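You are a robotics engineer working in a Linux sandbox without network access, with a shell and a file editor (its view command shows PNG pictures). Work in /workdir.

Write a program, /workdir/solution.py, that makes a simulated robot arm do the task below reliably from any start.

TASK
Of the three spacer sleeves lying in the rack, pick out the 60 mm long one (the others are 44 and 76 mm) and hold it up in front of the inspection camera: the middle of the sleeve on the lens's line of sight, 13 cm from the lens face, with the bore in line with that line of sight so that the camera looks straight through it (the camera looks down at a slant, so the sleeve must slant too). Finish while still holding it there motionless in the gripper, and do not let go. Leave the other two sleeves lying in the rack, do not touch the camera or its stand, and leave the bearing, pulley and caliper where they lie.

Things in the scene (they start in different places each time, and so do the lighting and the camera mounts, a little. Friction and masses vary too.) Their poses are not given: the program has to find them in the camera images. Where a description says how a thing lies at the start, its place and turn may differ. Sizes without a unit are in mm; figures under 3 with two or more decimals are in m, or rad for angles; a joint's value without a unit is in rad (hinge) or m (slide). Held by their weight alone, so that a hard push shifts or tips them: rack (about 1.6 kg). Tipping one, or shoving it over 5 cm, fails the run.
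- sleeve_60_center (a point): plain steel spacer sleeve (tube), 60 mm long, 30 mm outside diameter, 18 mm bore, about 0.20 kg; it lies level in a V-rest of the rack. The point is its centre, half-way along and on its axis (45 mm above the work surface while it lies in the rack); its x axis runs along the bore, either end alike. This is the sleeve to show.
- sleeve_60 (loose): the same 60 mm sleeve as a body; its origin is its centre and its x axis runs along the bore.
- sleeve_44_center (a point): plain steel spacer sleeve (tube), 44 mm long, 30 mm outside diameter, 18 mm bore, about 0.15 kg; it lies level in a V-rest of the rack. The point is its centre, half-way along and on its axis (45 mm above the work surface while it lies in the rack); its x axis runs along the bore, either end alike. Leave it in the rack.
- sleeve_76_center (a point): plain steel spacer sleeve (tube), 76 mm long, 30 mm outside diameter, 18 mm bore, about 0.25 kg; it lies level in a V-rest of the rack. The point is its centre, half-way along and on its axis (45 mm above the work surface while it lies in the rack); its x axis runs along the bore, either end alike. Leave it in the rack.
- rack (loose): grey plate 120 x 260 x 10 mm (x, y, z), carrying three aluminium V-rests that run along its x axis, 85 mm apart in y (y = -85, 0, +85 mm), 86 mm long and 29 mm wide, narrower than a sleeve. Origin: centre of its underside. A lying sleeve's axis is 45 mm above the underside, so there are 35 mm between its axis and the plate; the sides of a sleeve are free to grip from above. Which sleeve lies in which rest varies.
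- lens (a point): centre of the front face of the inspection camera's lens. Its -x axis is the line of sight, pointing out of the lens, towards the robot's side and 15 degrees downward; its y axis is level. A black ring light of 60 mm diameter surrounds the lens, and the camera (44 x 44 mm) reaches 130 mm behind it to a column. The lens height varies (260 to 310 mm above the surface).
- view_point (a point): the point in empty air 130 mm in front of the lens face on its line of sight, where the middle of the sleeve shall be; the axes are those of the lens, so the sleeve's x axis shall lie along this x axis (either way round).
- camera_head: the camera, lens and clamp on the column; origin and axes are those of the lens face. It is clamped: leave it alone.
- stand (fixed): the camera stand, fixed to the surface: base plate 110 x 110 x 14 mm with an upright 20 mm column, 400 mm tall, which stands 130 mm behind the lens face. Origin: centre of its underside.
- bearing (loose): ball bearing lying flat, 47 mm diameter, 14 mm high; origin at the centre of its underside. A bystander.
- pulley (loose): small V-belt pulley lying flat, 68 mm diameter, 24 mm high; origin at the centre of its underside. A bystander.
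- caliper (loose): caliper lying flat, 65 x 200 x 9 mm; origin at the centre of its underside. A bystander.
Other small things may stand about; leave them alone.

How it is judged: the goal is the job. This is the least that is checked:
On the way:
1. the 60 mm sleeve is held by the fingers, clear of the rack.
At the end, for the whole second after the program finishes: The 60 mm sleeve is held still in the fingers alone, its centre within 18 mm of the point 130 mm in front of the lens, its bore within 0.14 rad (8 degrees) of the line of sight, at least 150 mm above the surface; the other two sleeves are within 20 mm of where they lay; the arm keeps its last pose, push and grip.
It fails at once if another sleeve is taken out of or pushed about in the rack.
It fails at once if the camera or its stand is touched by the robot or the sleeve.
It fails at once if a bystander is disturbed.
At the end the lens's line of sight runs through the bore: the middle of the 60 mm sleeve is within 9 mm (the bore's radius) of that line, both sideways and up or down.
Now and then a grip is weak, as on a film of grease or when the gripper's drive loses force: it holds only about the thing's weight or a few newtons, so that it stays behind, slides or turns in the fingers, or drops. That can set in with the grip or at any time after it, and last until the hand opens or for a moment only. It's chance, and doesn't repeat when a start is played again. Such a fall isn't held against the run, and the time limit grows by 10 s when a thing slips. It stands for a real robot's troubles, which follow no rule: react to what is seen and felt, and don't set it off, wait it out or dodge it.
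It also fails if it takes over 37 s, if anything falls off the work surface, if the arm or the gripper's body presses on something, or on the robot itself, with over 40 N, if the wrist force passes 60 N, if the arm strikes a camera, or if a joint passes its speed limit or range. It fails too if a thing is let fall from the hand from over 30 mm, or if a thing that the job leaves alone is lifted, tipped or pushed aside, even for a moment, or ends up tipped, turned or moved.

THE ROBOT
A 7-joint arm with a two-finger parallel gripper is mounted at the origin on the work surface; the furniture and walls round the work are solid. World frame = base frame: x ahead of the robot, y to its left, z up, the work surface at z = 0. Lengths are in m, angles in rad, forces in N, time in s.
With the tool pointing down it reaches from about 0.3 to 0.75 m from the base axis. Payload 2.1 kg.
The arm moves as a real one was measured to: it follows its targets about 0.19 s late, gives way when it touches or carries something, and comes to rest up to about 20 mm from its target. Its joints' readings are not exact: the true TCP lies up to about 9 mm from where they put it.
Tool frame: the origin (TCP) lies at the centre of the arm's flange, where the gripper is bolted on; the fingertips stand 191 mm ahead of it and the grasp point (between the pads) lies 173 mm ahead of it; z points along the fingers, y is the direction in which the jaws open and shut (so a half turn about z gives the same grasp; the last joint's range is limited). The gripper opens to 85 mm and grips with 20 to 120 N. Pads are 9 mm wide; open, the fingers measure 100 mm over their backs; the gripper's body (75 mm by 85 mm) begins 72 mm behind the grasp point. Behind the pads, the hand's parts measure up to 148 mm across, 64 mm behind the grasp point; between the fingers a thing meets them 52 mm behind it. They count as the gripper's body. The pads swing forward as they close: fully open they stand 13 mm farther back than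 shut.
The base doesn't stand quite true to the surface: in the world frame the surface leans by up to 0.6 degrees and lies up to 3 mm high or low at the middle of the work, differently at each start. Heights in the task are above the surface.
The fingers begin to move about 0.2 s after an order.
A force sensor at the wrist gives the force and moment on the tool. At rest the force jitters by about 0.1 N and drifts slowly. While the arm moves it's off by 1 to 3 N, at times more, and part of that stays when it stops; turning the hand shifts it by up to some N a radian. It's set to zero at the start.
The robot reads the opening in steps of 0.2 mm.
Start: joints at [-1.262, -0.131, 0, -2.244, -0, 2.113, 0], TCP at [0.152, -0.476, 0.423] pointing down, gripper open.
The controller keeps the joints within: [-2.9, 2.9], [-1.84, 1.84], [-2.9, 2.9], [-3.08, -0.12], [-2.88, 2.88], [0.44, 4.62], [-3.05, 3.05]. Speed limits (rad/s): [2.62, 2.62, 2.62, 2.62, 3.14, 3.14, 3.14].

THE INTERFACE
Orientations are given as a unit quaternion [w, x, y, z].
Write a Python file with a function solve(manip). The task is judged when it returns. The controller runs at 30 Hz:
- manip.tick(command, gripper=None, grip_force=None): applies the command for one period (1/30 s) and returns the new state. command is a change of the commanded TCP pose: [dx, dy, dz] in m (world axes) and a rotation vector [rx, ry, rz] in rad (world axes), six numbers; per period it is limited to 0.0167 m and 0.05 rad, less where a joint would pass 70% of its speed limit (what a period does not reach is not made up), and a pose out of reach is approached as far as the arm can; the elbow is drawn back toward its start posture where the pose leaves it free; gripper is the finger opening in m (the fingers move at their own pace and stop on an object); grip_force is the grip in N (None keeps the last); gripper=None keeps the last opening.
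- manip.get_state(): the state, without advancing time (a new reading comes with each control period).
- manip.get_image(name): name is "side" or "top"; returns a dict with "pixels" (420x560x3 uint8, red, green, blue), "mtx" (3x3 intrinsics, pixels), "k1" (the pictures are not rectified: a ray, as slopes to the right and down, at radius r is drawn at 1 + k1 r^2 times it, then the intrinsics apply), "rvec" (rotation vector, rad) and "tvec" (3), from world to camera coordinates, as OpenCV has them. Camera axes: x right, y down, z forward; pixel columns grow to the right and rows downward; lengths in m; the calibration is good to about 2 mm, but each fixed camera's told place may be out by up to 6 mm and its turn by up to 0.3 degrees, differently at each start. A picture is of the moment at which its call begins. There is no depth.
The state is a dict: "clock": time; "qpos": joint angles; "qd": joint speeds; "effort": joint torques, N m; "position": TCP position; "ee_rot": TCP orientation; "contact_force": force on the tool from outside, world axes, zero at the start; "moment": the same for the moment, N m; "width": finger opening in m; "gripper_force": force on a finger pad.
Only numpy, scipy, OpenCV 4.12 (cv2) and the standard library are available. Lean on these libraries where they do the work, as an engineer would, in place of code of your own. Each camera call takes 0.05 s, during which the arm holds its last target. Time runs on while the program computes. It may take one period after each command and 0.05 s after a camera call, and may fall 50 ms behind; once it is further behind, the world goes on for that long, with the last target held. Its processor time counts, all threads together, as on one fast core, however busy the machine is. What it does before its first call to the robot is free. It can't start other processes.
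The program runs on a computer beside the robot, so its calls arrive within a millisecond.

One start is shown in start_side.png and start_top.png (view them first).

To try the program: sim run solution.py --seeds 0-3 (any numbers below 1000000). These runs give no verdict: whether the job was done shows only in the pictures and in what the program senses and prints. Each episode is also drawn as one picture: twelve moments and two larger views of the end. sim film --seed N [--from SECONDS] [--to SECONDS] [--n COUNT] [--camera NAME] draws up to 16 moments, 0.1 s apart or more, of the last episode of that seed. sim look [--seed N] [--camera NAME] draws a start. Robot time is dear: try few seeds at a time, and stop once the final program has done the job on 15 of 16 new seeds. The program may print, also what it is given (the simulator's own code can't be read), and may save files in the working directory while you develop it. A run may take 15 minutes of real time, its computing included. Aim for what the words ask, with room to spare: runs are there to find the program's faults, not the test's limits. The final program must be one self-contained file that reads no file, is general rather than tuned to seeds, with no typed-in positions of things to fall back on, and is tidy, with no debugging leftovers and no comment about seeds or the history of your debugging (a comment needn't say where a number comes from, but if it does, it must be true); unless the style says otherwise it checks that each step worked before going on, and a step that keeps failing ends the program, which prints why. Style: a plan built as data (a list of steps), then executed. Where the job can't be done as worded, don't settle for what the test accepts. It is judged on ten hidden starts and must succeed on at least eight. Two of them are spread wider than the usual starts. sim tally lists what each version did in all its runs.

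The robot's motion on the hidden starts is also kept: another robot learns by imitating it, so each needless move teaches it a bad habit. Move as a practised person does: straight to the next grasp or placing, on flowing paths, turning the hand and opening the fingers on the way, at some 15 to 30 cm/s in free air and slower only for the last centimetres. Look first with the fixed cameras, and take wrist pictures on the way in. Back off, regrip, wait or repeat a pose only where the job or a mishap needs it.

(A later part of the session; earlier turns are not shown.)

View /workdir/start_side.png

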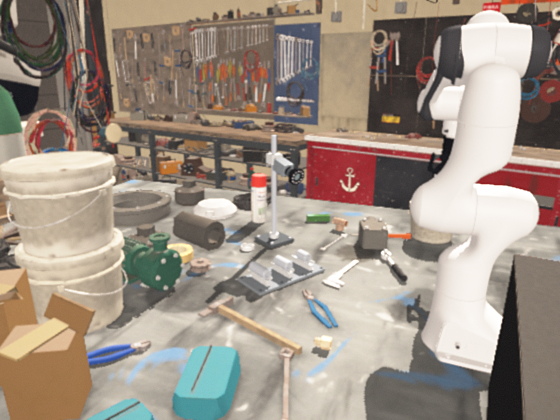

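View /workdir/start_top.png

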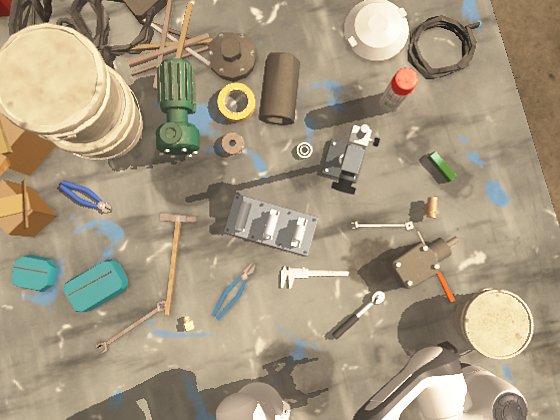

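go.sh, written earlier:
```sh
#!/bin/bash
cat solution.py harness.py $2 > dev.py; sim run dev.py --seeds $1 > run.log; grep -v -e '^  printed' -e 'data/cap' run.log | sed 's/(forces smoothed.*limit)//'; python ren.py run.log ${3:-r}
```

```bash
cd /workdir && cat -n solution.py | sed -n 1,430p
```

```bash
cd /workdir && cat -n solution.py | sed -n '431,$p'; python -m pyflakes solution.py; cat go.sh
```

```text
     1	"""Pick the 60 mm sleeve out of the rack and hold it on the inspection camera's line of sight.
     2	
     3	Everything is located by fitting the edges of box-and-rod models to the two fixed cameras' pictures.
     4	The held sleeve is measured in the same pictures as the lens, so the errors of the cameras and of the
     5	arm drop out of the final alignment. The job itself is the list PLAN at the end of the file.
     6	
     7	Poses are 4 x 4 matrices in metres; box() and rod() take millimetres. "Hand" is the tool frame moved to
     8	the grasp point.
     9	"""
    10	from collections import Counter, deque, namedtuple
    11	from contextlib import suppress
    12	from functools import cached_property
    13	from itertools import permutations, product
    14	
    15	import cv2
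    16	import numpy as np
    17	from scipy.interpolate import BSpline
    18	from scipy.spatial.transform import Rotation
    19	
    20	MM, DEG, PERIOD = 1e-3, np.pi / 180, 1 / 30
    21	X, Y, UP = np.eye(3)
    22	DOWN = np.diag([1, -1, -1])     # the hand pointing straight down
    23	
    24	# The things, in mm.
    25	LENGTHS, WANTED, DIAMETER = (44, 60, 76), 60, 30
    26	REST_Y, REST_HEIGHT = (-85, 0, 85), 45
    27	RACK_BOLTS = [(x, y) for x in (-50, 50) for y in (-120, -42.5, 42.5, 120)]
    28	
    29	# The robot and its motion.
    30	GRASP_DEPTH = 0.173        # flange to grasp point
    31	SHOULDER = 0.333 * UP
    32	ARM_LAG = 0.19
    33	OFFSET_LIMIT = np.repeat([0.016, 0.04], 3)     # the most that friction and sag account for
    34	CRUISE, CAREFUL = 0.28, 0.05
    35	TURN_RATE = 0.9
    36	STRAIGHT = 0.05            # straight run into and out of a grasp
    37	LEEWAY = 0.045             # room sought from the camera stand and from the ends of the arm's reach
    38	LIGHT_GRIP, FIRM_GRIP = 25, 70
    39	ON_SLEEVE = (0.0272, 0.032)    # openings with the light grip on a sleeve; on a bare V-rest it is less
    40	HOLDING = (0.022, 0.034)       # openings with a sleeve between the pads at any grip
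    41	HEAVY = 12                     # a pull, in N, that no sleeve's weight explains
    42	
    43	# How to grasp: the opening on the way in, the grasp point's height above the sleeve's centre, how far
    44	# along the sleeve it may shift, and the top speed near the end.
    45	Pinch = namedtuple("Pinch", "opening rise shifts speed")
    46	FROM_REST = Pinch(0.066, 0.009, [0], CRUISE)      # high, so that the tips spare the V-rest
    47	FROM_FLAT = Pinch(0.054, 0.007, [0, 0.008, -0.008, 0.016, -0.016], 0.06)
    48	FROM_END = Pinch(0.066, 0.012, [0], 0.06)
    49	
    50	
    51	class StepFailed(Exception):
    52	    """A step's check did not pass."""
    53	
    54	
    55	def require(condition, complaint):
    56	    if not condition:
    57	        raise StepFailed(complaint)
    58	
    59	
    60	# ---------------------------------------------------------------- geometry
    61	
    62	def rot(vector):
    63	    return cv2.Rodrigues(np.asarray(vector, float))[0]
    64	
    65	
    66	def frame(position=(0, 0, 0), rotation=np.eye(3)):
    67	    pose = np.eye(4)
    68	    pose[:3, :3], pose[:3, 3] = rotation, position
    69	    return pose
    70	
    71	
    72	def apply(pose, points):
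    73	    return points @ pose[:3, :3].T + pose[:3, 3]
    74	
    75	
    76	def unit(vectors):
    77	    return vectors / np.linalg.norm(vectors, axis=-1, keepdims=True)
    78	
    79	
    80	def change(start, goal):
    81	    """The shift and rotation vector, in world axes, that take one pose to another."""
    82	    turn = Rotation.from_matrix(goal[:3, :3] @ start[:3, :3].T).as_rotvec()
    83	    return np.r_[goal[:3, 3] - start[:3, 3], turn]
    84	
    85	
    86	def changed(pose, step):
    87	    return frame(pose[:3, 3] + step[:3], rot(step[3:]) @ pose[:3, :3])
    88	
    89	
    90	def axis_angle(a, b):
    91	    """The angle between two poses' x axes, either way round."""
    92	    return np.arccos(min(1.0, abs(a[:3, 0] @ b[:3, 0])))
    93	
    94	
    95	def is_on_end(sleeve):
    96	    return abs(sleeve[2, 0]) > 0.7
    97	
    98	
    99	# ---------------------------------------------------------------- models
   100	
   101	Solid = namedtuple("Solid", "round shape")     # shape maps the unit cube or cylinder to its place
   102	
   103	
   104	def box(centre, size):
   105	    return Solid(False, frame(np.multiply(centre, MM), np.diag(size) * MM / 2))
   106	
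   107	
   108	def rod(centre, axis, diameter, length):
   109	    axes = np.roll(np.eye(3), "xyz".index(axis) + 1, 0)
   110	    return Solid(True, frame(np.multiply(centre, MM), axes * [diameter, diameter, length] * MM / 2))
   111	
   112	
   113	def placed(pose, solids):
   114	    return [Solid(solid.round, pose @ solid.shape) for solid in solids]
   115	
   116	
   117	CAMERA = [rod((6.5, 0, 0), "x", 60, 13), rod((0, 0, 0), "x", 23, 0.1), rod((29, 0, 0), "x", 34, 40),
   118	          rod((34.5, 0, 0), "x", 36, 10), box((81, 0, 0), (62, 42.5, 42))]
   119	CLAMP = [box((0, 0, 37), (42, 44, 40)), rod((0, -43.5, 37), "y", 21, 12.5)]    # from the lens's height
   120	FOOT = [rod((0, 0, 207), "z", 19, 386), rod((0, 0, 23.5), "z", 33.5, 19), box((0, 0, 7), (110, 110, 14)),
   121	        *(rod((x, y, 16.5), "z", 10, 0.1) for x in (-42, 42) for y in (-42, 42))]
   122	HEAD_PARTS = len(CAMERA + CLAMP)
   123	STAND_PARTS = HEAD_PARTS + len(FOOT)
   124	PLATE = [box((0, 0, 5), (120, 260, 10)), *(rod((x, y, 12), "z", 8.5, 0.1) for x, y in RACK_BOLTS)]
   125	FILLED_RESTS = [box((0, y, 35), (86, 30, 50)) for y in REST_Y]
   126	SLEEVE = [rod((0, 0, 0), "x", DIAMETER - 1.5, WANTED - 0.5)]     # its shaded flanks make it look slimmer
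   127	CLOSED_HAND = [rod((0, 0, -125), "z", 70, 106), rod((0, 0, -260), "z", 90, 170), box((0, 0, -63), (34, 120, 26)),
   128	               *(box((0, side * 18.5, -3), (10, 8, 42)) for side in (-1, 1)),
   129	               *(box((0, side * 29, -39), (22, 32, 30)) for side in (-1, 1))]
   130	PAD_CORNERS = [MM * np.array(list(product((-8, 8), (side * 13, side * 25), (-42, 22)))) for side in (-1, 1)]
   131	
   132	# Balls (x, y, z, radius) that cover the hand and wrist, and the camera from its lens face back.
   133	HAND_BALLS = MM * np.array([(0, 0, 0, 40), (0, 42, -55, 36), (0, -42, -55, 36), (0, 0, -100, 46),
   134	                            (0, 0, -150, 46), (0, 0, -200, 50), (42, 42, -195, 38), (0, 0, -265, 56),
   135	                            (0, 0, -315, 56)])
   136	CAMERA_BALLS = MM * np.array([(6, 0, 0, 31), (60, 0, 0, 32), (95, 0, 0, 32), (135, 0, 0, 38), (135, -42, 0, 16)])
   137	
   138	
   139	def standing(surface, x, y, yaw):
   140	    return surface @ frame((x, y, 0), rot(yaw * UP))
   141	
   142	
   143	def lens_pose(foot, height):
   144	    return foot @ frame((-0.13, 0, height), rot(-15 * DEG * Y))
   145	
   146	
   147	def stand_solids(foot, height):
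   148	    return placed(lens_pose(foot, height), CAMERA) + placed(foot @ frame(height * UP), CLAMP) + placed(foot, FOOT)
   149	
   150	
   151	def rest_pose(rack, index):
   152	    return rack @ frame((0, REST_Y[index] * MM, REST_HEIGHT * MM))
   153	
   154	
   155	# ---------------------------------------------------------------- edge fitting
   156	
   157	class View:
   158	    """One picture with its calibration; given the same camera's first view, also what has changed since."""
   159	
   160	    def __init__(self, shot, first=None):
   161	        self.mtx, self.k1 = shot["mtx"], shot["k1"]
   162	        self.told_rotation = rot(shot["rvec"])
   163	        self.told_eye = -self.told_rotation.T @ shot["tvec"]
   164	        self.correct(first.error if first else np.zeros(6))
   165	        self.image = shot["pixels"].astype(np.float32)
   166	        self.novel = self.image
   167	        if first:
   168	            exposure = np.median((self.image[::5, ::5] + 1) / (first.image[::5, ::5] + 1), axis=(0, 1))
   169	            self.novel = self.image - first.image * np.float32(exposure)
   170	
   171	    @cached_property
   172	    def tensor(self):
   173	        return edge_tensor(self.image)
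   174	
   175	    def correct(self, error):
   176	        self.error = error
   177	        self.eye = self.told_eye + error[:3]
   178	        self.rotation = rot(error[3:]) @ self.told_rotation
   179	
   180	    def project(self, points):
   181	        local = (points - self.eye) @ self.rotation.T
   182	        ray = local[..., :2] / local[..., 2:]
   183	        ray = ray * (1 + self.k1 * (ray ** 2).sum(-1, keepdims=True))
   184	        return ray * np.diag(self.mtx)[:2] + self.mtx[:2, 2]
   185	
   186	    def plan(self, height, cell):
   187	        """The picture redrawn on a level grid over the arm's reach, and the grid's points."""
   188	        x, y = np.meshgrid(np.arange(0.2, 0.9, cell), np.arange(-0.6, 0.6, cell), indexing="ij")
   189	        grid = np.dstack([x, y, np.full_like(x, height)])
   190	        return sample(self.image, self.project(grid)), grid
   191	
   192	
   193	def sample(image, pixels, how=cv2.INTER_CUBIC):
   194	    return cv2.remap(image, pixels.astype(np.float32), None, how, borderMode=cv2.BORDER_REPLICATE)
   195	
   196	
   197	def edge_tensor(image):
   198	    dx, dy = (cv2.Sobel(image, -1, *order, scale=1 / 8) for order in ((1, 0), (0, 1)))
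   199	    return cv2.merge([cv2.transform(p, np.full((1, 3), 1 / 3)) for p in (dx * dx, dx * dy, dy * dy)])
   200	
   201	
   202	def saturate(contrast):
   203	    return contrast / (contrast + 15)
   204	
   205	
   206	def edge_strength(tensor, nx, ny):
   207	    """From 0 to 1: how clearly there is an edge with the normal (nx, ny)."""
   208	    xx, xy, yy = np.moveaxis(tensor, -1, 0)
   209	    across = np.maximum(xx * nx * nx + 2 * xy * nx * ny + yy * ny * ny, 0)
   210	    return saturate(np.sqrt(across)) * across / (xx + yy + 1)
   211	
   212	
   213	def solid_edges(solid, eye, spacing=4 * MM):
   214	    """Points and tangents on the edges that a solid turns to the eye, in its unit shape."""
   215	    eye = apply(np.linalg.inv(solid.shape), eye)
   216	    size = 2 * np.linalg.norm(solid.shape[:3, :3], axis=0)
   217	    axes = np.eye(3)
   218	    lines, points, tangents = [], [np.zeros((0, 3))], [np.zeros((0, 3))]
   219	    if solid.round:
   220	        angle = np.linspace(0, 2 * np.pi, max(8, int(np.pi * size[0] / spacing)), endpoint=False)
   221	        ring = np.c_[np.cos(angle), np.sin(angle), 0 * angle]
   222	        for end in (1, -1):
   223	            seen = ring[(ring @ eye > 1) | (end * eye[2] > 1)]
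   224	            points.append(seen + end * UP)
   225	            tangents.append(seen[:, [1, 0, 2]] * [-1, 1, 0])
   226	        away = np.hypot(*eye[:2])
   227	        if away > 1:
   228	            grazing = np.arctan2(eye[1], eye[0]) + np.array([1, -1]) * np.arccos(1 / away)
   229	            lines = [(np.cos(a) * X + np.sin(a) * Y, 2) for a in grazing]
   230	    else:
   231	        lines = [(a * axes[k - 1] + b * axes[k - 2], k) for k in range(3) for a in (1, -1) for b in (1, -1)
   232	                 if a * eye[k - 1] > 1 or b * eye[k - 2] > 1]
   233	    for middle, k in lines:
   234	        span = max(size[k] - 2 * spacing, 0)
   235	        along = np.linspace(-span, span, int(span / spacing) + 1) / size[k]
   236	        points.append(middle + along[:, None] * axes[k])
   237	        tangents.append(np.tile(axes[k], (len(along), 1)))
   238	    return np.vstack(points), np.vstack(tangents)
   239	
   240	
   241	def hidden(points, eye, solids):
   242	    """Which points have one of the solids between them and the eye."""
   243	    blocked = np.zeros(len(points), bool)
   244	    for solid in solids:
   245	        inverse = np.linalg.inv(solid.shape)
   246	        start = apply(inverse, points).T
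   247	        ray = apply(inverse, eye)[:, None] - start + 1e-9
   248	        middle, half = -start / ray, 0.99 / np.abs(ray)
   249	        if solid.round:
   250	            square = (ray[:2] ** 2).sum(0)
   251	            middle[:2] = -(start[:2] * ray[:2]).sum(0) / square
   252	            half[:2] = np.sqrt(np.maximum(middle[0] ** 2 - ((start[:2] ** 2).sum(0) - 0.98) / square, 0))
   253	        blocked |= (middle + half).min(0) > np.maximum((middle - half).max(0), 0) + 1e-9
   254	    return blocked
   255	
   256	
   257	class Outline:
   258	    """The visible edge points of some solids in one view, and the picture's edges matched to them."""
   259	
   260	    def __init__(self, view, solids, screens=()):
   261	        edges = [solid_edges(solid, view.eye) for solid in solids]
   262	        owner = np.concatenate([np.full(len(points), i) for i, (points, _) in enumerate(edges)])
   263	        local, tangents = (np.vstack(part) for part in zip(*edges))
   264	        points = self.locate(solids, owner, local)
   265	        pixels = view.project(points)
   266	        along = unit(view.project(self.locate(solids, owner, local + 0.01 * tangents)) - pixels)
   267	        seen = ~hidden(points, view.eye, [*solids, *screens])
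   268	        self.view, self.owner, self.local, self.pixels = view, owner[seen], local[seen], pixels[seen]
   269	        self.normal = along[seen, ::-1] * [1, -1]
   270	        self.target, self.weight = np.zeros((2, seen.sum()))
   271	
   272	    @staticmethod
   273	    def locate(solids, owner, local):
   274	        shapes = np.array([solid.shape for solid in solids])[owner]
   275	        return np.einsum("nij,nj->ni", shapes[:, :3, :3], local) + shapes[:, :3, 3]
   276	
   277	    def slide(self, columns, rows, parts=None):
   278	        """Match the points of some parts as one rigid pattern, shifted by whole pixels; return how well."""
   279	        chosen = np.isin(self.owner, self.owner if parts is None else parts)
   280	        if not chosen.any():
   281	            return 0.0
   282	        shifts = np.mgrid[-columns:columns + 1, -rows:rows + 1].reshape(2, -1).T
   283	        pixels, normal = self.pixels[chosen], self.normal[chosen].astype(np.float32)
   284	        tensor = sample(self.view.tensor, pixels[:, None] + shifts, cv2.INTER_LINEAR)
   285	        score = edge_strength(tensor, normal[:, :1], normal[:, 1:]).mean(0)
   286	        self.target[chosen] = ((pixels + shifts[score.argmax()]) * normal).sum(1)
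   287	        self.weight[chosen] = 0.5
   288	        return score.max()
   289	
   290	    def match(self, reach):
   291	        """Match each point to the best edge within some pixels along its normal."""
   292	        if not len(self.pixels):
   293	            return
   294	        offsets = np.arange(-reach - 1, reach + 1.01, 0.25)
   295	        probes = self.pixels[:, None] + offsets[:, None] * self.normal[:, None]
   296	        slope, novel = (np.linalg.norm(colours[:, 4:] - colours[:, :-4], axis=2) / np.sqrt(3)
   297	                        for colours in (sample(self.view.image, probes), sample(self.view.novel, probes)))
   298	        before, here, after, offsets = slope[:, :-2], slope[:, 1:-1], slope[:, 2:], offsets[3:-3]
   299	        contrast = np.minimum(here, novel[:, 1:-1])
   300	        strength = saturate(contrast) * (contrast > 5) * (here >= before) * (here > after)
   301	        best = (strength * np.exp(-(offsets / reach) ** 2)).argmax(1)
   302	        self.weight = strength[np.arange(len(best)), best]
   303	        self.target = (self.pixels * self.normal).sum(1) + offsets[best]
   304	
   305	    def misfit(self, solids):
   306	        return (self.view.project(self.locate(solids, self.owner, self.local)) * self.normal).sum(1) - self.target
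   307	
   308	
   309	class Fit:
   310	    """Robust least-squares fit of the solids build(value) to pictures, with a prior of guess and spread."""
   311	
   312	    def __init__(self, build, guess, spread, views, screens=()):
   313	        self.build, self.views, self.screens = build, views, screens
   314	        self.guess, self.spread = np.array(guess, float), np.array(spread, float)
   315	        self.value = self.guess
   316	        self.support = 0.0     # the share of the model's edges found, in the worse view
   317	
   318	    def outlines(self):
   319	        solids = self.build(self.value)
   320	        return [Outline(view, solids, self.screens) for view in self.views]
   321	
   322	    def adjust(self, outlines, tolerance):
   323	        """Move the model onto matched edges, discounting those further off than the tolerance in pixels."""
   324	        def misfit(value):
   325	            solids = self.build(value)
   326	            return np.concatenate([outline.misfit(solids) for outline in outlines])
   327	
   328	        weight = np.concatenate([outline.weight for outline in outlines])
   329	        residual = misfit(self.value)
   330	        jacobian = np.array([misfit(self.value + 1e-3 * d) - residual for d in np.diag(self.spread)]).T / 1e-3
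   331	        step = np.zeros(len(self.value))
   332	        for _ in range(6):
   333	            weighted = jacobian.T * weight / (1 + ((residual + jacobian @ step) / tolerance) ** 2) ** 2
   334	            step = -np.linalg.solve(weighted @ jacobian + np.eye(len(step)),
   335	                                    weighted @ residual + (self.value - self.guess) / self.spread)
   336	        self.value = self.value + step * self.spread
   337	
   338	    def refine(self, *reaches):
   339	        for reach in reaches:
   340	            outlines = self.outlines()
   341	            for outline in outlines:
   342	                outline.match(reach)
   343	            self.adjust(outlines, 0.4 * reach)
   344	        solids = self.build(self.value)
   345	        self.support = min(((np.abs(o.misfit(solids)) < 0.6) & (o.weight > 0)).sum() / max(len(o.weight), 1)
   346	                           for o in outlines)
   347	        return self
   348	
   349	
   350	def peaks(scores, count, radius):
   351	    """The indices (layer, row, column) of the best well-separated peaks in a stack of score maps."""
   352	    scores = np.array(scores)
   353	    for _ in range(count):
   354	        k, i, j = np.unravel_index(scores.argmax(), scores.shape)
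   355	        scores[:, max(i - radius, 0):i + radius + 1, max(j - radius, 0):j + radius + 1] = -np.inf
   356	        yield k, i, j
   357	
   358	
   359	# ---------------------------------------------------------------- finding things
   360	
   361	Scene = namedtuple("Scene", "views surface rack lens stand_balls")
   362	
   363	
   364	def spot_rack(top):
   365	    """The rack's rough (x, y, yaw), from the pattern of its dark bolts."""
   366	    cell, pad = 2.5 * MM, 56
   367	    image, grid = top.plan(0.012, cell)
   368	    disc = cv2.getStructuringElement(cv2.MORPH_ELLIPSE, (7, 7))
   369	    dots = cv2.morphologyEx(np.log(image.mean(2).clip(0) + 20), cv2.MORPH_BLACKHAT, disc)
   370	    dots = cv2.GaussianBlur(dots, None, 0.8)
   371	    padded = np.pad(np.clip(dots - cv2.blur(dots, (9, 9)), 0, 0.2), pad)
   372	    found = []
   373	    for yaw in np.arange(-90, 90) * DEG:
   374	        shifts = np.rint(RACK_BOLTS @ rot(yaw * UP)[:2, :2].T * MM / cell).astype(int) + pad
   375	        score = sum(padded[i:i + dots.shape[0], j:j + dots.shape[1]] for i, j in shifts)
   376	        _, best, _, (j, i) = cv2.minMaxLoc(score)
   377	        found.append((best, *grid[i, j, :2], yaw))
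   378	    return max(found)[1:]
   379	
   380	
   381	def spot_stand(top, side):
   382	    """The stand's rough (x, y, yaw, lens height): the black T of ring light and barrel that fits best."""
   383	    image, grid = top.plan(0.305, 5 * MM)
   384	    grey = np.sqrt(image.mean(2).clip(0, 200))
   385	    u, v = np.mgrid[-100:101:5, -100:101:5]
   386	    yaws, scores = np.arange(-88, 89, 8) * DEG, []
   387	    for yaw in yaws:
   388	        x, y = u * np.cos(yaw) + v * np.sin(yaw) + 60, np.abs(v * np.cos(yaw) - u * np.sin(yaw))
   389	        black = (x > -6) & (((x < 8) & (y < 30)) | ((x < 40) & (y < 17)))
   390	        light = ~black & (x > -22) & (((x < 45) & (y < 42)) | ((x < 150) & (y < 21)))
   391	        scores.append(cv2.filter2D(grey, -1, np.float32(light / light.sum() - black / black.sum())))
   392	
   393	    def build(p):
   394	        return stand_solids(standing(np.eye(4), *p[:3]), p[3])
   395	
   396	    found = []
   397	    for k, i, j in peaks(scores, 4, 10):
   398	        column = grid[i, j] + rot(yaws[k] * UP) @ (0.07 * X)
   399	        fit = Fit(lambda p: build(p)[:HEAD_PARTS], [*column[:2], yaws[k], 0.285], [0.01, 0.01, 0.1, 0.02], [top])
   400	        fit.refine(3, 2, 2)
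   401	        seen = Outline(side, build(fit.value)).slide(6, 14, range(HEAD_PARTS))
   402	        found.append((fit.support + seen, *fit.value))
   403	    return max(found)[1:]
   404	
   405	
   406	def fit_scene(top, side):
   407	    """Fit the surface's lean, the rack, the stand and both cameras' errors together."""
   408	    def unpack(p):
   409	        top.correct(p[10:16])
   410	        side.correct(p[16:22])
   411	        surface = frame((0.5, 0, p[0]), rot((p[1], p[2], 0))) @ frame((-0.5, 0, 0))
   412	        return surface, standing(surface, *p[3:6]), standing(surface, *p[6:9]), p[9]
   413	
   414	    def build(p):
   415	        _, rack, foot, height = unpack(p)
   416	        return stand_solids(foot, height) + placed(rack, PLATE)
   417	
   418	    rack = spot_rack(top)
   419	    guess = [0, 0, 0, *rack, *spot_stand(top, side), *np.zeros(12)]
   420	    spread = [1.5 * MM, 0.3 * DEG, 0.3 * DEG, 0.02, 0.02, 0.1, 0.02, 0.02, 0.1, 0.03]
   421	    spread += ([3 * MM] * 3 + [0.15 * DEG] * 3) * 2
   422	    fit = Fit(build, guess, spread, [top, side], placed(standing(np.eye(4), *rack), FILLED_RESTS))
   423	    outlines = fit.outlines()
   424	    for outline, rows in zip(outlines, (6, 15)):
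   425	        outline.slide(7, rows, range(HEAD_PARTS))
   426	        outline.slide(7, 7, range(HEAD_PARTS, STAND_PARTS))
   427	        outline.slide(7, 7, range(STAND_PARTS, STAND_PARTS + len(PLATE)))
   428	    fit.adjust(outlines, 5)
   429	    fit.refine(2.5, 2, 1.5, 1.5)
   430	    require(fit.support > 0.45, "the rack and the camera stand are not clearly seen")
```

```text
   431	
   432	    surface, rack, foot, height = unpack(fit.value)
   433	    lens = lens_pose(foot, height)
   434	    column = np.array([(0, 0, z, 0.02) for z in np.arange(0.02, 0.4, 0.025)])
   435	    balls = [np.c_[apply(pose, b[:, :3]), b[:, 3]] for pose, b in ((lens, CAMERA_BALLS), (foot, column))]
   436	    return Scene([top, side], surface, rack, lens, np.vstack(balls))
   437	
   438	
   439	def facing_side(view, pose, along):
   440	    """Points on the side that a sleeve turns to a camera: a row for each place along its axis, in mm."""
   441	    eye = apply(np.linalg.inv(pose), view.eye)
   442	    x, angle = np.meshgrid(along, np.linspace(-50, 50, 9) * DEG + np.arctan2(eye[2], eye[1]), indexing="ij")
   443	    return apply(pose, np.dstack([x, DIAMETER / 2 * np.cos(angle), DIAMETER / 2 * np.sin(angle)]) * MM)
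   444	
   445	
   446	def length_in_rest(views, rack, index, play):
   447	    """For each sleeve length: (score, offset in mm) of such a sleeve lying in a rest, off centre by up to play.
   448	
   449	    A sleeve looks the same all along its axis, so its surface changes at its ends and not between them.
   450	    """
   451	    rest, half = rest_pose(rack, index), 70
   452	    neighbours = placed(rack, [rod((0, y, REST_HEIGHT), "x", DIAMETER, max(LENGTHS))
   453	                               for y in REST_Y if y != REST_Y[index]])
   454	    changes = 0
   455	    for view in views:
   456	        points = facing_side(view, rest, np.arange(-half, half + 1))
   457	        seen = ~hidden(points.reshape(-1, 3), view.eye, neighbours).reshape(points.shape[:2])
   458	        colours = sample(view.image, view.project(points))
   459	        contrast = np.linalg.norm(np.roll(colours, 2, 0) - np.roll(colours, -2, 0), axis=2) / np.sqrt(3)
   460	        changes = changes + (saturate(contrast) * seen).mean(1) / len(views)
   461	
   462	    def score(length, offset):
   463	        middle = half + offset
   464	        low, high = middle - length // 2, middle + length // 2
   465	        inside = changes[low + 5:middle - 12].max() + changes[middle + 12:high - 4].max()
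   466	        return changes[low] + changes[high] - inside
   467	
   468	    return {length: max((score(length, offset), offset) for offset in range(-play, play + 1)) for length in LENGTHS}
   469	
   470	
   471	def pick_out(scene):
   472	    """The index of the rest with the wanted sleeve, and that sleeve's pose."""
   473	    rests = [length_in_rest(scene.views, scene.rack, index, 8) for index in range(3)]
   474	    scores = [max(sum(rest[length][0] for rest, length in zip(rests, order))
   475	                  for order in permutations(LENGTHS) if order[index] == WANTED) for index in range(3)]
   476	    second, best = np.argsort(scores)[1:]
   477	    require(scores[best] - scores[second] > 0.08, "the sleeves' lengths cannot be told apart")
   478	    return best, rest_pose(scene.rack, best) @ frame(rests[best][WANTED][1] * MM * X)
   479	
   480	
   481	def still_there(view, first, sleeve):
   482	    """Whether the shading across a sleeve's place is as it was in the first picture, shadows aside."""
   483	    axis, centre = sleeve[:3, 0], sleeve[:3, 3]
   484	    along, across = np.mgrid[-16:17:2, -19:20][..., None] * MM
   485	    pixels = view.project(centre + along * axis + across * unit(np.cross(axis, view.eye - centre)))
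   486	    now, then = (np.diff(np.median(np.log(sample(v.image, pixels).mean(2).clip(0) + 20), axis=0)) for v in (view, first))
   487	    return unit(now) @ unit(then) > 0.7
   488	
   489	
   490	def steel_evidence(view, hand):
   491	    """Per pixel: positive on anything new and light, negative on the old background and on black, 0 on the pads."""
   492	    new = np.clip(np.abs(view.novel).max(2) / 12 - 0.6, 0, 1)
   493	    light = np.clip((view.image.min(2) - 60) / 50, -0.4, 1)
   494	    evidence = np.float32(new * light - (1 - new))
   495	    for corners in PAD_CORNERS:
   496	        cv2.fillConvexPoly(evidence, cv2.convexHull(np.int32(np.rint(view.project(apply(hand, corners))))), 0)
   497	    return evidence
   498	
   499	
   500	def measure_held(views, hand, expected):
   501	    """The sleeve's pose in the hand frame, or None; it may have slid, or turned about the jaws' axis.
   502	
   503	    The pose that covers most steel in both pictures is found by search, then refined on the edges.
   504	    """
   505	    def in_hand(p):
   506	        return frame(p[:3], rot(p[4] * UP) @ rot(p[3] * Y) @ expected[:3, :3])
   507	
   508	    def build(p):
   509	        return placed(hand @ in_hand(p), SLEEVE)
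   510	
   511	    centres = np.mgrid[-30:31:2, -12:13:2, -20:25:2].reshape(3, -1).T * MM
   512	    turns = np.arange(-90, 90, 7.5) * DEG
   513	    angle = np.linspace(0, 2 * np.pi, 16, endpoint=False)
   514	    rims = np.array([(x, DIAMETER * np.cos(a), DIAMETER * np.sin(a)) for x in (-WANTED, WANTED) for a in angle]) * MM / 2
   515	    scores = np.outer(np.abs(turns) < DEG, np.full(len(centres), 6.0))     # a close call goes to 'not turned'
   516	    for view in views:
   517	        middle = view.project(hand[:3, 3])
   518	        evidence = cv2.getRectSubPix(steel_evidence(view, hand), (101, 101), tuple(middle))
   519	        pixels = view.project(apply(hand, centres)) - middle + 50
   520	        for score, turn in zip(scores, turns):
   521	            hull = view.project(apply(hand @ in_hand((0, 0, 0, turn, 0)), rims)) - middle + 22.5
   522	            mask = cv2.fillConvexPoly(np.zeros((180, 180), np.float32), cv2.convexHull(np.int32(4 * hull)), 1)
   523	            covered = cv2.filter2D(evidence, -1, cv2.resize(mask, (45, 45), interpolation=cv2.INTER_AREA))
   524	            score += sample(covered, pixels[None], cv2.INTER_LINEAR)[0]
   525	    k, i = np.unravel_index(scores.argmax(), scores.shape)
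   526	
   527	    fit = Fit(build, [*centres[i], turns[k], 0], [0.005] * 3 + [3 * DEG, DEG], views, placed(hand, CLOSED_HAND))
   528	    return in_hand(fit.value) if fit.refine(4, 4, 3, 3).support > 0.3 else None
   529	
   530	
   531	def behind_arm(view, points, hand):
   532	    """Which points the hand or the forearm may hide from a camera."""
   533	    forearm = np.linspace(wrist_centre(hand), 0.6 * UP, 8)
   534	    centres = np.vstack([apply(hand, HAND_BALLS[:, :3]), forearm]) - view.eye
   535	    radii = np.r_[HAND_BALLS[:, 3], np.full(len(forearm), 0.11)]
   536	    along = unit(points - view.eye) @ centres.T
   537	    return ((centres ** 2).sum(1) - along ** 2 < radii ** 2).any(-1)
   538	
   539	
   540	def looks_like_sleeve(view, pose):
   541	    """Whether what is seen at a pose is new, is no shadow, and looks the same all along the axis."""
   542	    pixels = view.project(facing_side(view, pose, np.arange(-24, 25, 4)))
   543	    colours, novel = sample(view.image, pixels), sample(view.novel, pixels)
   544	    uneven = np.median(np.abs(colours - np.median(colours, axis=0)).max(2))
   545	    return (np.abs(novel).max(2) > 12).mean() > 0.8 and np.median(novel) > -45 and uneven < 10
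   546	
   547	
   548	def spot_fallen(views, scene, hand):
   549	    """The pose of a sleeve that lies, or stands on end, where there was none at the start; or None."""
   550	    cell, level, top = 3 * MM, 0.025, views[0]
   551	    image, grid = top.plan(level, cell)
   552	    tensors = edge_tensor(image), edge_tensor(sample(top.novel, top.project(grid)))
   553	    in_sight = ~behind_arm(top, grid, hand)
   554	    u, v = np.mgrid[-12:13, -12:13] * cell / MM
   555	    yaws = np.arange(-90, 90, 15) * DEG
   556	    edges = [np.float32(np.minimum(*(edge_strength(t, -np.cos(yaw), np.sin(yaw)) for t in tensors))) for yaw in yaws]
   557	
   558	    def found(edge, rim):
   559	        return np.sqrt(cv2.filter2D(edge, -1, np.float32(rim / rim.sum())).clip(0)) * in_sight
   560	
   561	    lying, on_end = [], 0
   562	    for k, yaw in enumerate(yaws):
   563	        x, y = u * np.cos(yaw) + v * np.sin(yaw), v * np.cos(yaw) - u * np.sin(yaw)
   564	        flanks = [(np.abs(y - side * DIAMETER / 2) < 2.5) & (np.abs(x) < 27) for side in (-1, 1)]
   565	        ends = [(np.abs(x - end * WANTED / 2) < 2.5) & (np.abs(y) < 12) for end in (-1, 1)]
   566	        lying.append(sum(found(edges[k], flank) + found(edges[k - len(yaws) // 2], end) for flank, end in zip(flanks, ends)))
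   567	        if k % 3 == 0:
   568	            on_end += sum(found(edges[k], flank & (np.abs(x) < 5)) for flank in flanks)
   569	
   570	    def on_ray(i, j, height):
   571	        ray, ground = top.eye - grid[i, j], apply(scene.surface, grid[i, j] * [1, 1, 0])[2]
   572	        return grid[i, j] + ray / ray[2] * (ground + height * MM - level)
   573	
   574	    def pose(p):
   575	        return frame(p[:3], rot(p[3] * UP) @ rot(p[4] * Y))
   576	
   577	    guesses = [([*on_ray(i, j, height), yaws[k], 0], [0.01, 0.01, 0.002 if height < 40 else 0.008, 0.2, 0.1])
   578	               for k, i, j in peaks(lying, 4, 5) for height in (15, 25, 42)]
   579	    guesses += [([*on_ray(i, j, floor + WANTED) - WANTED / 2 * MM * UP, 0, np.pi / 2], [0.01, 0.01, 0.005, 0.01, 0.01])
   580	                for _, i, j in peaks([on_end], 4, 5) for floor in (0, 10, 37)]
   581	    fits = [Fit(lambda p: placed(pose(p), SLEEVE), *guess, views).refine(3, 2.5, 2) for guess in guesses]
   582	    for fit in sorted((fit for fit in fits if fit.support > 0.42), key=lambda fit: -fit.support):
   583	        sleeve = pose(fit.value)
   584	        rests = [rest_pose(scene.rack, index) for index in range(3)]
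   585	        in_rest = any(np.linalg.norm(change(r, sleeve)[:3]) < 0.022 and axis_angle(r, sleeve) < 15 * DEG for r in rests)
   586	        if not in_rest and all(looks_like_sleeve(view, sleeve) for view in (views[1:] if is_on_end(sleeve) else views)):
   587	            return sleeve
   588	    return None
   589	
   590	
   591	# ---------------------------------------------------------------- planning the motion
   592	
   593	def wrist_centre(hand):
   594	    """Roughly where the forearm ends: beside the tool's axis, on the base's side."""
   595	    along = hand[:3, 2]
   596	    behind = hand[:3, 3] - 0.28 * along
   597	    inward = SHOULDER - behind
   598	    return behind + 0.088 * unit(inward - (inward @ along) * along)
   599	
   600	
   601	def arm_balls(hand):
   602	    """Balls that cover the hand, the wrist and the forearm, which bulges to the left of the wrist."""
   603	    wrist = wrist_centre(hand)
   604	    outward = unit(wrist * [1, 1, 0])
   605	    left, to_elbow = np.array([-outward[1], outward[0], 0]), 0.8 * UP - 0.6 * outward
   606	    forearm = [wrist + side * left + back * to_elbow for side in (0, 0.075) for back in (0, 0.1, 0.2)]
   607	    return np.vstack([apply(hand, HAND_BALLS[:, :3]), forearm]), np.r_[HAND_BALLS[:, 3], [0.075] * len(forearm)]
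   608	
   609	
   610	def leeway(hand, scene):
   611	    """The least of the arm's gap to the camera stand and its margins from folding up and from full stretch."""
   612	    centres, radii = arm_balls(hand)
   613	    gaps = np.linalg.norm(centres[:, None] - scene.stand_balls[:, :3], axis=2) - radii[:, None] - scene.stand_balls[:, 3]
   614	    stretch = np.linalg.norm(wrist_centre(hand) - SHOULDER)
   615	    return min(gaps.min(), stretch - 0.2, 0.71 - stretch)
   616	
   617	
   618	def view_point(scene):
   619	    return scene.lens @ frame(-0.13 * X)
   620	
   621	
   622	def hand_at_view(scene, in_hand):
   623	    """The hand pose, jaws level, that puts a sleeve held at in_hand on the view point."""
   624	    axis = in_hand[:3, 0] * np.sign(in_hand[0, 0])
   625	    across = unit(Y - axis[1] * axis)
   626	    upright = frame(in_hand[:3, 3], np.c_[axis, -across, np.cross(across, axis)])
   627	    return view_point(scene) @ np.linalg.inv(upright)
   628	
   629	
   630	def choose_grasp(scene, sleeve, pinch, pushed):
   631	    """The hand pose on a lying sleeve.
   632	
   633	    Leaning the hand back shows the held sleeve to the top camera; too much lean folds the arm up at the view
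   634	    point, and a tilt out of the arm's plane twirls the wrist. The hand departs from the easiest lean, or rolls
   635	    about the sleeve, only as far as leeway requires, or towards where it was pushed on an earlier try.
   636	    """
   637	    axis = sleeve[:3, 0] * np.sign(sleeve[:2, 0] @ sleeve[:2, 3])
   638	    across = unit(np.cross(axis, UP))
   639	    squares = [frame(sleeve[:3, 3] + shift * axis, np.c_[axis, across, np.cross(axis, across)]) for shift in pinch.shifts]
   640	    square = next((pose for pose in squares if fingers_fit(scene, pose, pinch.opening)), None)
   641	    require(square is not None, "the sleeve lies too close beside a V-rest to grasp")
   642	
   643	    def merit(hand):
   644	        poses = [hand, hand @ frame(-STRAIGHT * UP), hand_at_view(scene, np.linalg.inv(hand) @ sleeve)]
   645	        return min(LEEWAY, *(leeway(pose, scene) for pose in poses))
   646	
   647	    sideways = unit(np.cross(UP, sleeve[:3, 3]))
   648	    options = []
   649	    for lean, roll in product(range(8, 27, 3), range(-16, 17, 4)):
   650	        hand = square @ frame(rotation=rot(roll * DEG * X) @ rot(lean * DEG * Y)) @ frame(-pinch.rise * UP)
   651	        effort = abs(lean - 11) + abs(roll) + (1.5 * abs(hand[:3, 2] @ sideways) + 4 * hand[:3, 2] @ pushed) / DEG
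   652	        options.append((merit(hand), -effort, hand))
   653	    room, _, hand = max(options, key=lambda option: option[:2])
   654	    require(room > 0.005, "there is no room to grasp the sleeve")
   655	    return hand
   656	
   657	
   658	def choose_toppling(scene, sleeve, rise):
   659	    """Two hand poses: on a sleeve that stands on end, and tilted so far that it lies down when let go."""
   660	    along_rests, point = np.arctan2(scene.rack[1, 0], scene.rack[0, 0]), sleeve[:3, 3] + rise * UP
   661	    options = [[frame(point + lift * UP, rot((along_rests + yaw * DEG) * UP) @ DOWN @ rot(lean * DEG * Y))
   662	                for lift, lean in zip((0, 0.004), leans)]
   663	               for yaw in (0, 30, -30, 60, -60, 90, -90) for leans in ((10, -32), (-32, 10))]
   664	
   665	    def merit(poses):
   666	        return min(LEEWAY, *(leeway(pose @ frame(-back * UP), scene) for pose in poses for back in (0, 2 * STRAIGHT)))
   667	
   668	    poses = max(options, key=merit)
   669	    require(merit(poses) > 0.005, "there is no room to lay the sleeve down")
   670	    return poses
   671	
   672	
   673	def fingers_fit(scene, hand, opening):
   674	    """Whether the open fingertips stay out of the V-rests."""
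   675	    tips = np.array([(0, side * (opening / 2 + 0.004), 0) for side in (-1, 1)])
   676	    tips = apply(np.linalg.inv(scene.rack) @ hand, tips) / MM
   677	    return not any(abs(x) < 53 and abs(y - rest) < 18 and z < 60 for x, y, z in tips for rest in REST_Y)
   678	
   679	
   680	def route(scene, start, goal, leaving=False, entering=0.0):
< truncated lines 251-304 >
...734	        self.manip = manip
   735	        self.read(manip.get_state())
   736	        self.goal = self.hand
   737	        self.command = self.hand @ frame(-GRASP_DEPTH * UP)
   738	        self.trim, self.offset = np.zeros((2, 6))
   739	        self.history = deque([(-np.inf, self.goal)], maxlen=15)
   740	
   741	    def read(self, state):
   742	        self.clock, self.width, self.force = state["clock"], state["width"], state["contact_force"]
   743	        self.pad_force = state["gripper_force"]
   744	        rotation = Rotation.from_quat(np.roll(state["ee_rot"], -1)).as_matrix()
   745	        self.hand = frame(state["position"], rotation) @ frame(GRASP_DEPTH * UP)
   746	
   747	    def tick(self, goal=None, trimming=True, **gripper):
   748	        self.goal = self.goal if goal is None else goal
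   749	        command = changed(self.goal, self.trim) @ frame(-GRASP_DEPTH * UP)
   750	        self.read(self.manip.tick(change(self.command, command), **gripper))
   751	        self.command = command
   752	        self.history.append((self.clock - PERIOD, self.goal))
   753	        if trimming:
   754	            due = [self.goal_at(self.clock - ARM_LAG + ticks * PERIOD) for ticks in (-2, 0, 2)]
   755	            error = np.mean([change(self.hand, pose) for pose in due], axis=0)
   756	            speed = np.linalg.norm(due[2][:3, 3] - due[0][:3, 3]) / (4 * PERIOD)
   757	            slow = 1 / (1 + (speed / 0.12) ** 2)      # at speed the error is mostly lag, not to be summed up
   758	            summed = self.offset * (0.9 + 0.1 * slow) + 0.1 * slow * error
   759	            self.offset = np.clip(summed, -OFFSET_LIMIT, OFFSET_LIMIT)
   760	            self.command = changed(self.command, self.offset - summed)     # the excess: steps the controller cut short
   761	            self.trim = self.offset + 0.35 * error
   762	
   763	    def goal_at(self, time):
   764	        return next((pose for sent, pose in reversed(self.history) if sent <= time), self.history[0][1])
   765	
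   766	    def off_goal(self):
   767	        return np.linalg.norm(self.goal[:3, 3] - self.hand[:3, 3])
   768	
   769	    def follow(self, poses, within, stop=lambda: False, **gripper):
   770	        """Run through the poses and come to within a distance of the last; False if stop() cut it short."""
   771	        for pose in poses:
   772	            self.tick(pose, **gripper)
   773	            if stop():
   774	                return False
   775	        for _ in range(25):
   776	            before = self.hand[:3, 3]
   777	            self.tick(**gripper)
   778	            if stop():
   779	                return False
   780	            if self.off_goal() < within and np.linalg.norm(self.hand[:3, 3] - before) < 6 * within * PERIOD:
   781	                break
   782	        return True
   783	
   784	    def halt(self, back_off=0.0):
   785	        """Stay where the hand is now, or just behind that."""
   786	        self.trim, self.offset = np.zeros((2, 6))
   787	        self.tick(self.hand @ frame(-back_off * UP), trimming=False)
   788	
   789	    def wait(self, seconds, until=lambda: False, **gripper):
   790	        for _ in range(round(seconds / PERIOD)):
   791	            self.tick(trimming=False, **gripper)
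   792	            if until():
   793	                break
   794	
   795	    def holding(self):
   796	        return HOLDING[0] < self.width < HOLDING[1]
   797	
   798	    def empty(self):
   799	        return not self.holding()
   800	
   801	
   802	class Touch:
   803	    """Tells when the hand, in the last part of a move along its fingers, is pushed back."""
   804	
   805	    def __init__(self, arm, goal, newtons):
   806	        self.arm, self.goal, self.newtons = arm, goal, newtons
   807	        self.free = arm.force      # the sensor's reading in free air
   808	
   809	    def __call__(self):
   810	        if np.linalg.norm(self.arm.hand[:3, 3] - self.goal[:3, 3]) > 1.5 * STRAIGHT:
   811	            self.free = 0.8 * self.free + 0.2 * self.arm.force
   812	        return (self.free - self.arm.force) @ self.goal[:3, 2] > self.newtons
   813	
   814	
   815	# ---------------------------------------------------------------- the steps
   816	
   817	class Job:
   818	    """What the steps share."""
   819	
   820	    def __init__(self, manip):
   821	        self.manip, self.arm = manip, Arm(manip)
   822	        self.scene = None
   823	        self.rest = None        # index of the wanted sleeve's rest
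   824	        self.home = None        # where that sleeve lay at the start
   825	        self.sleeve = None      # where it last lay
   826	        self.pinch = FROM_REST  # how to grasp it there
   827	        self.in_hand = None     # its pose in the hand frame
   828	        self.unloaded = None    # the force sensor's reading in free air before the grasp
   829	        self.pushed = np.zeros(3)   # the way an obstacle pushed the hand on its way in
   830	
   831	    def look(self):
   832	        """Both cameras' views, with the arm's state read between the two pictures."""
   833	        top = self.manip.get_image("top")
   834	        self.arm.read(self.manip.get_state())
   835	        side = self.manip.get_image("side")
   836	        return [View(shot, first) for shot, first in zip((top, side), self.scene.views)]
   837	
   838	    def route(self, goal, **ends):
   839	        return route(self.scene, self.arm.goal, goal, **ends)
   840	
   841	    def descend(self, grasp):
   842	        """Go down round the sleeve; a fingertip that lands on something low may end the move a little early."""
   843	        arm, touch = self.arm, Touch(self.arm, grasp, 7)
   844	        free = arm.follow(self.route(grasp, entering=self.pinch.speed), 2.5 * MM, touch, gripper=self.pinch.opening)
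   845	        self.unloaded = touch.free
   846	        short = np.linalg.norm(change(arm.hand, grasp)[:3])
   847	        if not free:
   848	            self.pushed = unit((arm.force - touch.free) * [1, 1, 0] + 1e-9)
   849	            arm.halt(back_off=2 * MM)
   850	        require(short < 7 * MM, "the fingers did not get down round the sleeve")
   851	
   852	
   853	def survey(job):
   854	    job.scene = fit_scene(*(View(job.manip.get_image(name)) for name in ("top", "side")))
   855	    job.rest, job.home = pick_out(job.scene)
   856	    job.sleeve = job.home
   857	
   858	
   859	def reach(job):
   860	    grasp = choose_grasp(job.scene, job.sleeve, job.pinch, job.pushed)
   861	    job.descend(grasp)
   862	    job.in_hand = np.linalg.inv(grasp) @ job.sleeve
   863	
   864	
   865	def grip(job):
   866	    """Close gently. If one finger meets a sleeve in its rest first, move over by half the gap that is left."""
   867	    arm = job.arm
   868	    jaws, before, centred = arm.goal[:3, 1], arm.force, job.pinch is not FROM_REST
   869	    for opening in np.arange(0.052, 0, -0.06 * PERIOD):
   870	        arm.tick(trimming=False, gripper=opening, grip_force=LIGHT_GRIP)
   871	        push, gap = (arm.force - before) @ jaws, arm.width - DIAMETER * MM
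   872	        if not centred and abs(push) > 1.0 and gap > 2 * MM:
   873	            arm.goal, centred = frame(np.sign(push) * min(gap / 2, 0.012) * jaws) @ arm.goal, True
   874	        if gap < 0:
   875	            break
   876	    arm.wait(0.5, until=lambda: arm.pad_force > 0.7 * LIGHT_GRIP, gripper=0.0)
   877	    arm.goal = frame(change(arm.goal, arm.hand)[:3] @ jaws * jaws) @ arm.goal      # stay where the sleeve has led it
   878	    require(ON_SLEEVE[0] < arm.width < ON_SLEEVE[1], "the fingers did not close on the sleeve")
   879	
   880	
   881	def carry(job):
   882	    """Lift with the light grip, then grip firmly and swing to the view point."""
   883	    arm, start = job.arm, job.arm.goal
   884	    for pose in job.route(hand_at_view(job.scene, job.in_hand), leaving=True):
   885	        lifting = np.linalg.norm(pose[:3, 3] - start[:3, 3]) < STRAIGHT
   886	        arm.tick(pose, grip_force=LIGHT_GRIP if lifting else FIRM_GRIP)
   887	        require(arm.holding(), "the sleeve slipped out of the fingers")
   888	        if lifting and (job.unloaded - arm.force)[2] > HEAVY:
   889	            arm.halt()
   890	            raise StepFailed("the fingers have caught on the rack")
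   891	    require(arm.follow([], 4 * MM, arm.empty), "the sleeve slipped out of the fingers")
   892	
   893	
   894	def align(job):
   895	    """Measure the held sleeve against the lens and correct, until it is seen on the line of sight and steady."""
   896	    arm, scene = job.arm, job.scene
   897	    for attempt in range(4):
   898	        seen = measure_held(job.look(), arm.hand, job.in_hand)
   899	        arm.tick(trimming=False)
   900	        require(arm.holding(), "the sleeve slipped out of the fingers")
   901	        require(seen is not None, "the held sleeve is not clearly seen")
   902	        steady = np.linalg.norm(seen[:3, 3] - job.in_hand[:3, 3]) < 3.5 * MM and axis_angle(seen, job.in_hand) < 4 * DEG
   903	        job.in_hand = seen
   904	        error = np.linalg.inv(view_point(scene)) @ arm.hand @ seen
   905	        on_line = np.hypot(*error[1:3, 3]) < (3.5 if attempt else 2.5) * MM and abs(error[0, 3]) < 7 * MM
   906	        if on_line and axis_angle(error, np.eye(4)) < 3.5 * DEG:
   907	            if steady:
   908	                return
   909	            arm.wait(0.3)
   910	            continue
   911	        goal = hand_at_view(scene, seen)
   912	        require(np.linalg.norm(seen[:3, 3]) < 0.025 and leeway(goal, scene) > 0.015,
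   913	                "the sleeve has slid or turned too far in the fingers")
   914	        arm.follow(job.route(goal), 1.5 * MM, arm.empty)
   915	    raise StepFailed("the sleeve does not stay on the line of sight")
   916	
   917	
   918	def put_back(job):
   919	    """Lay a badly held sleeve in its rest, as level as the hand can hold it, to grasp it afresh."""
   920	    arm, rest = job.arm, rest_pose(job.scene.rack, job.rest)
   921	    if arm.empty():
   922	        return
   923	    axis = job.in_hand[:3, 0] * np.sign(job.in_hand[0, 0])
   924	    turn = np.arctan2(axis[2], axis[0])
   925	    options = []
   926	    for lean, roll in product(np.arange(-36, 17, 4) * DEG, np.array([0, 8, -8, 16, -16]) * DEG):
   927	        slope = (turn - lean + np.pi / 2) % np.pi - np.pi / 2
   928	        level = rest @ frame(rotation=DOWN @ rot(roll * X) @ rot(lean * Y)) @ frame(-job.in_hand[:3, 3])
   929	        topple = np.sign(slope) * 0.025 * np.sin(slope) ** 4      # how far it moves along the rest as it lies down
   930	        goal = frame(np.sin(abs(slope)) * 0.015 * UP + topple * rest[:3, 0]) @ level
   931	        options.append((min(leeway(goal, job.scene), 0.035), -abs(slope) - 3 * abs(roll), goal))
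   932	    for _, _, goal in sorted(options, key=lambda option: option[:2], reverse=True):
   933	        with suppress(StepFailed):
   934	            poses = job.route(goal, entering=FROM_FLAT.speed)
   935	            break
   936	    else:
   937	        raise StepFailed("there is no way back to the rest")
   938	    touch = Touch(arm, goal, 5)
   939	    if not arm.follow(poses, 2 * MM, lambda: arm.empty() or touch()):
   940	        arm.halt()
   941	    job.pinch = FROM_REST
   942	
   943	
   944	def find(job):
   945	    """Open the hand and look for the sleeve: from just above, then with the arm swung out of the way."""
   946	    arm, scene, rest = job.arm, job.scene, rest_pose(job.scene.rack, job.rest)
   947	    arm.wait(0.5, gripper=job.pinch.opening)
   948	    bearing, rise = np.arctan2(arm.goal[1, 3], arm.goal[0, 3]), (0.12 - arm.goal[2, 3]) / -arm.goal[2, 2]
   949	    if rise > 0.01:
   950	        arm.follow(job.route(arm.goal @ frame(-rise * UP)), 0.02)
   951	    for swing in (None, -0.55, 0.55):
   952	        if swing is not None:
   953	            arm.follow(job.route(frame(rotation=rot((bearing + swing) * UP)) @ frame((0.36, 0, 0.2), DOWN)), 0.02)
   954	        views = job.look()
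   955	        clear = not behind_arm(views[0], rest[:3, 3], arm.hand)
   956	        score, offset = length_in_rest(views if clear else views[1:], scene.rack, job.rest, 12)[WANTED]
   957	        if still_there(views[1], scene.views[1], job.home) or (clear and score > 0.44):
   958	            job.sleeve, job.pinch = rest @ frame(offset * MM * X) if score > 0.3 else job.home, FROM_REST
   959	            return
   960	        job.sleeve = spot_fallen(views, scene, arm.hand)
   961	        if job.sleeve is not None:
   962	            job.pinch = FROM_END if is_on_end(job.sleeve) else FROM_FLAT
   963	            return
   964	    raise StepFailed("the sleeve is not to be seen anywhere within reach")
   965	
   966	
   967	def lay_flat(job):
   968	    """If the sleeve stands on end, tilt it over and find it again."""
   969	    if is_on_end(job.sleeve):
   970	        grasp, tilted = choose_toppling(job.scene, job.sleeve, job.pinch.rise)
   971	        job.descend(grasp)
   972	        grip(job)
   973	        job.arm.follow(job.route(changed(tilted, change(grasp, job.arm.goal))), 4 * MM)
   974	        find(job)
   975	        require(not is_on_end(job.sleeve), "the sleeve still stands on end")
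   976	
   977	
   978	Step = namedtuple("Step", "name action then on_failure tries")
   979	
   980	PLAN = [
   981	    Step("survey", survey, then="reach", on_failure="survey", tries=3),
   982	    Step("reach", reach, then="grip", on_failure="find", tries=2),
   983	    Step("grip", grip, then="carry", on_failure="find", tries=3),
   984	    Step("carry", carry, then="align", on_failure="find", tries=4),
   985	    Step("align", align, then=None, on_failure="put back", tries=3),
   986	    # Only after a mishap:
   987	    Step("put back", put_back, then="find", on_failure="put back", tries=1),
   988	    Step("find", find, then="lay flat", on_failure="find", tries=2),
   989	    Step("lay flat", lay_flat, then="reach", on_failure="find", tries=2),
   990	]
   991	
   992	
   993	def solve(manip):
   994	    job, steps, failures = Job(manip), {step.name: step for step in PLAN}, Counter()
   995	    step = PLAN[0]
   996	    while step:
   997	        try:
   998	            step.action(job)
   999	            step = steps.get(step.then)
  1000	        except StepFailed as failure:
  1001	            failures[step.name] += 1
  1002	            print(f"{job.arm.clock:.1f} s, {step.name}: {failure}")
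  1003	            if failures[step.name] == step.tries:
  1004	                print(f"Stopped: '{step.name}' keeps failing.")
  1005	                return
  1006	            step = steps[step.on_failure]
  1007	    print(f"{job.arm.clock:.1f} s: holding the {WANTED} mm sleeve on the line of sight.")
#!/bin/bash
cat solution.py harness.py $2 > dev.py; sim run dev.py --seeds $1 > run.log; grep -v -e '^  printed' -e 'data/cap' run.log | sed 's/(forces smoothed.*limit)//'; python ren.py run.log ${3:-r}
```

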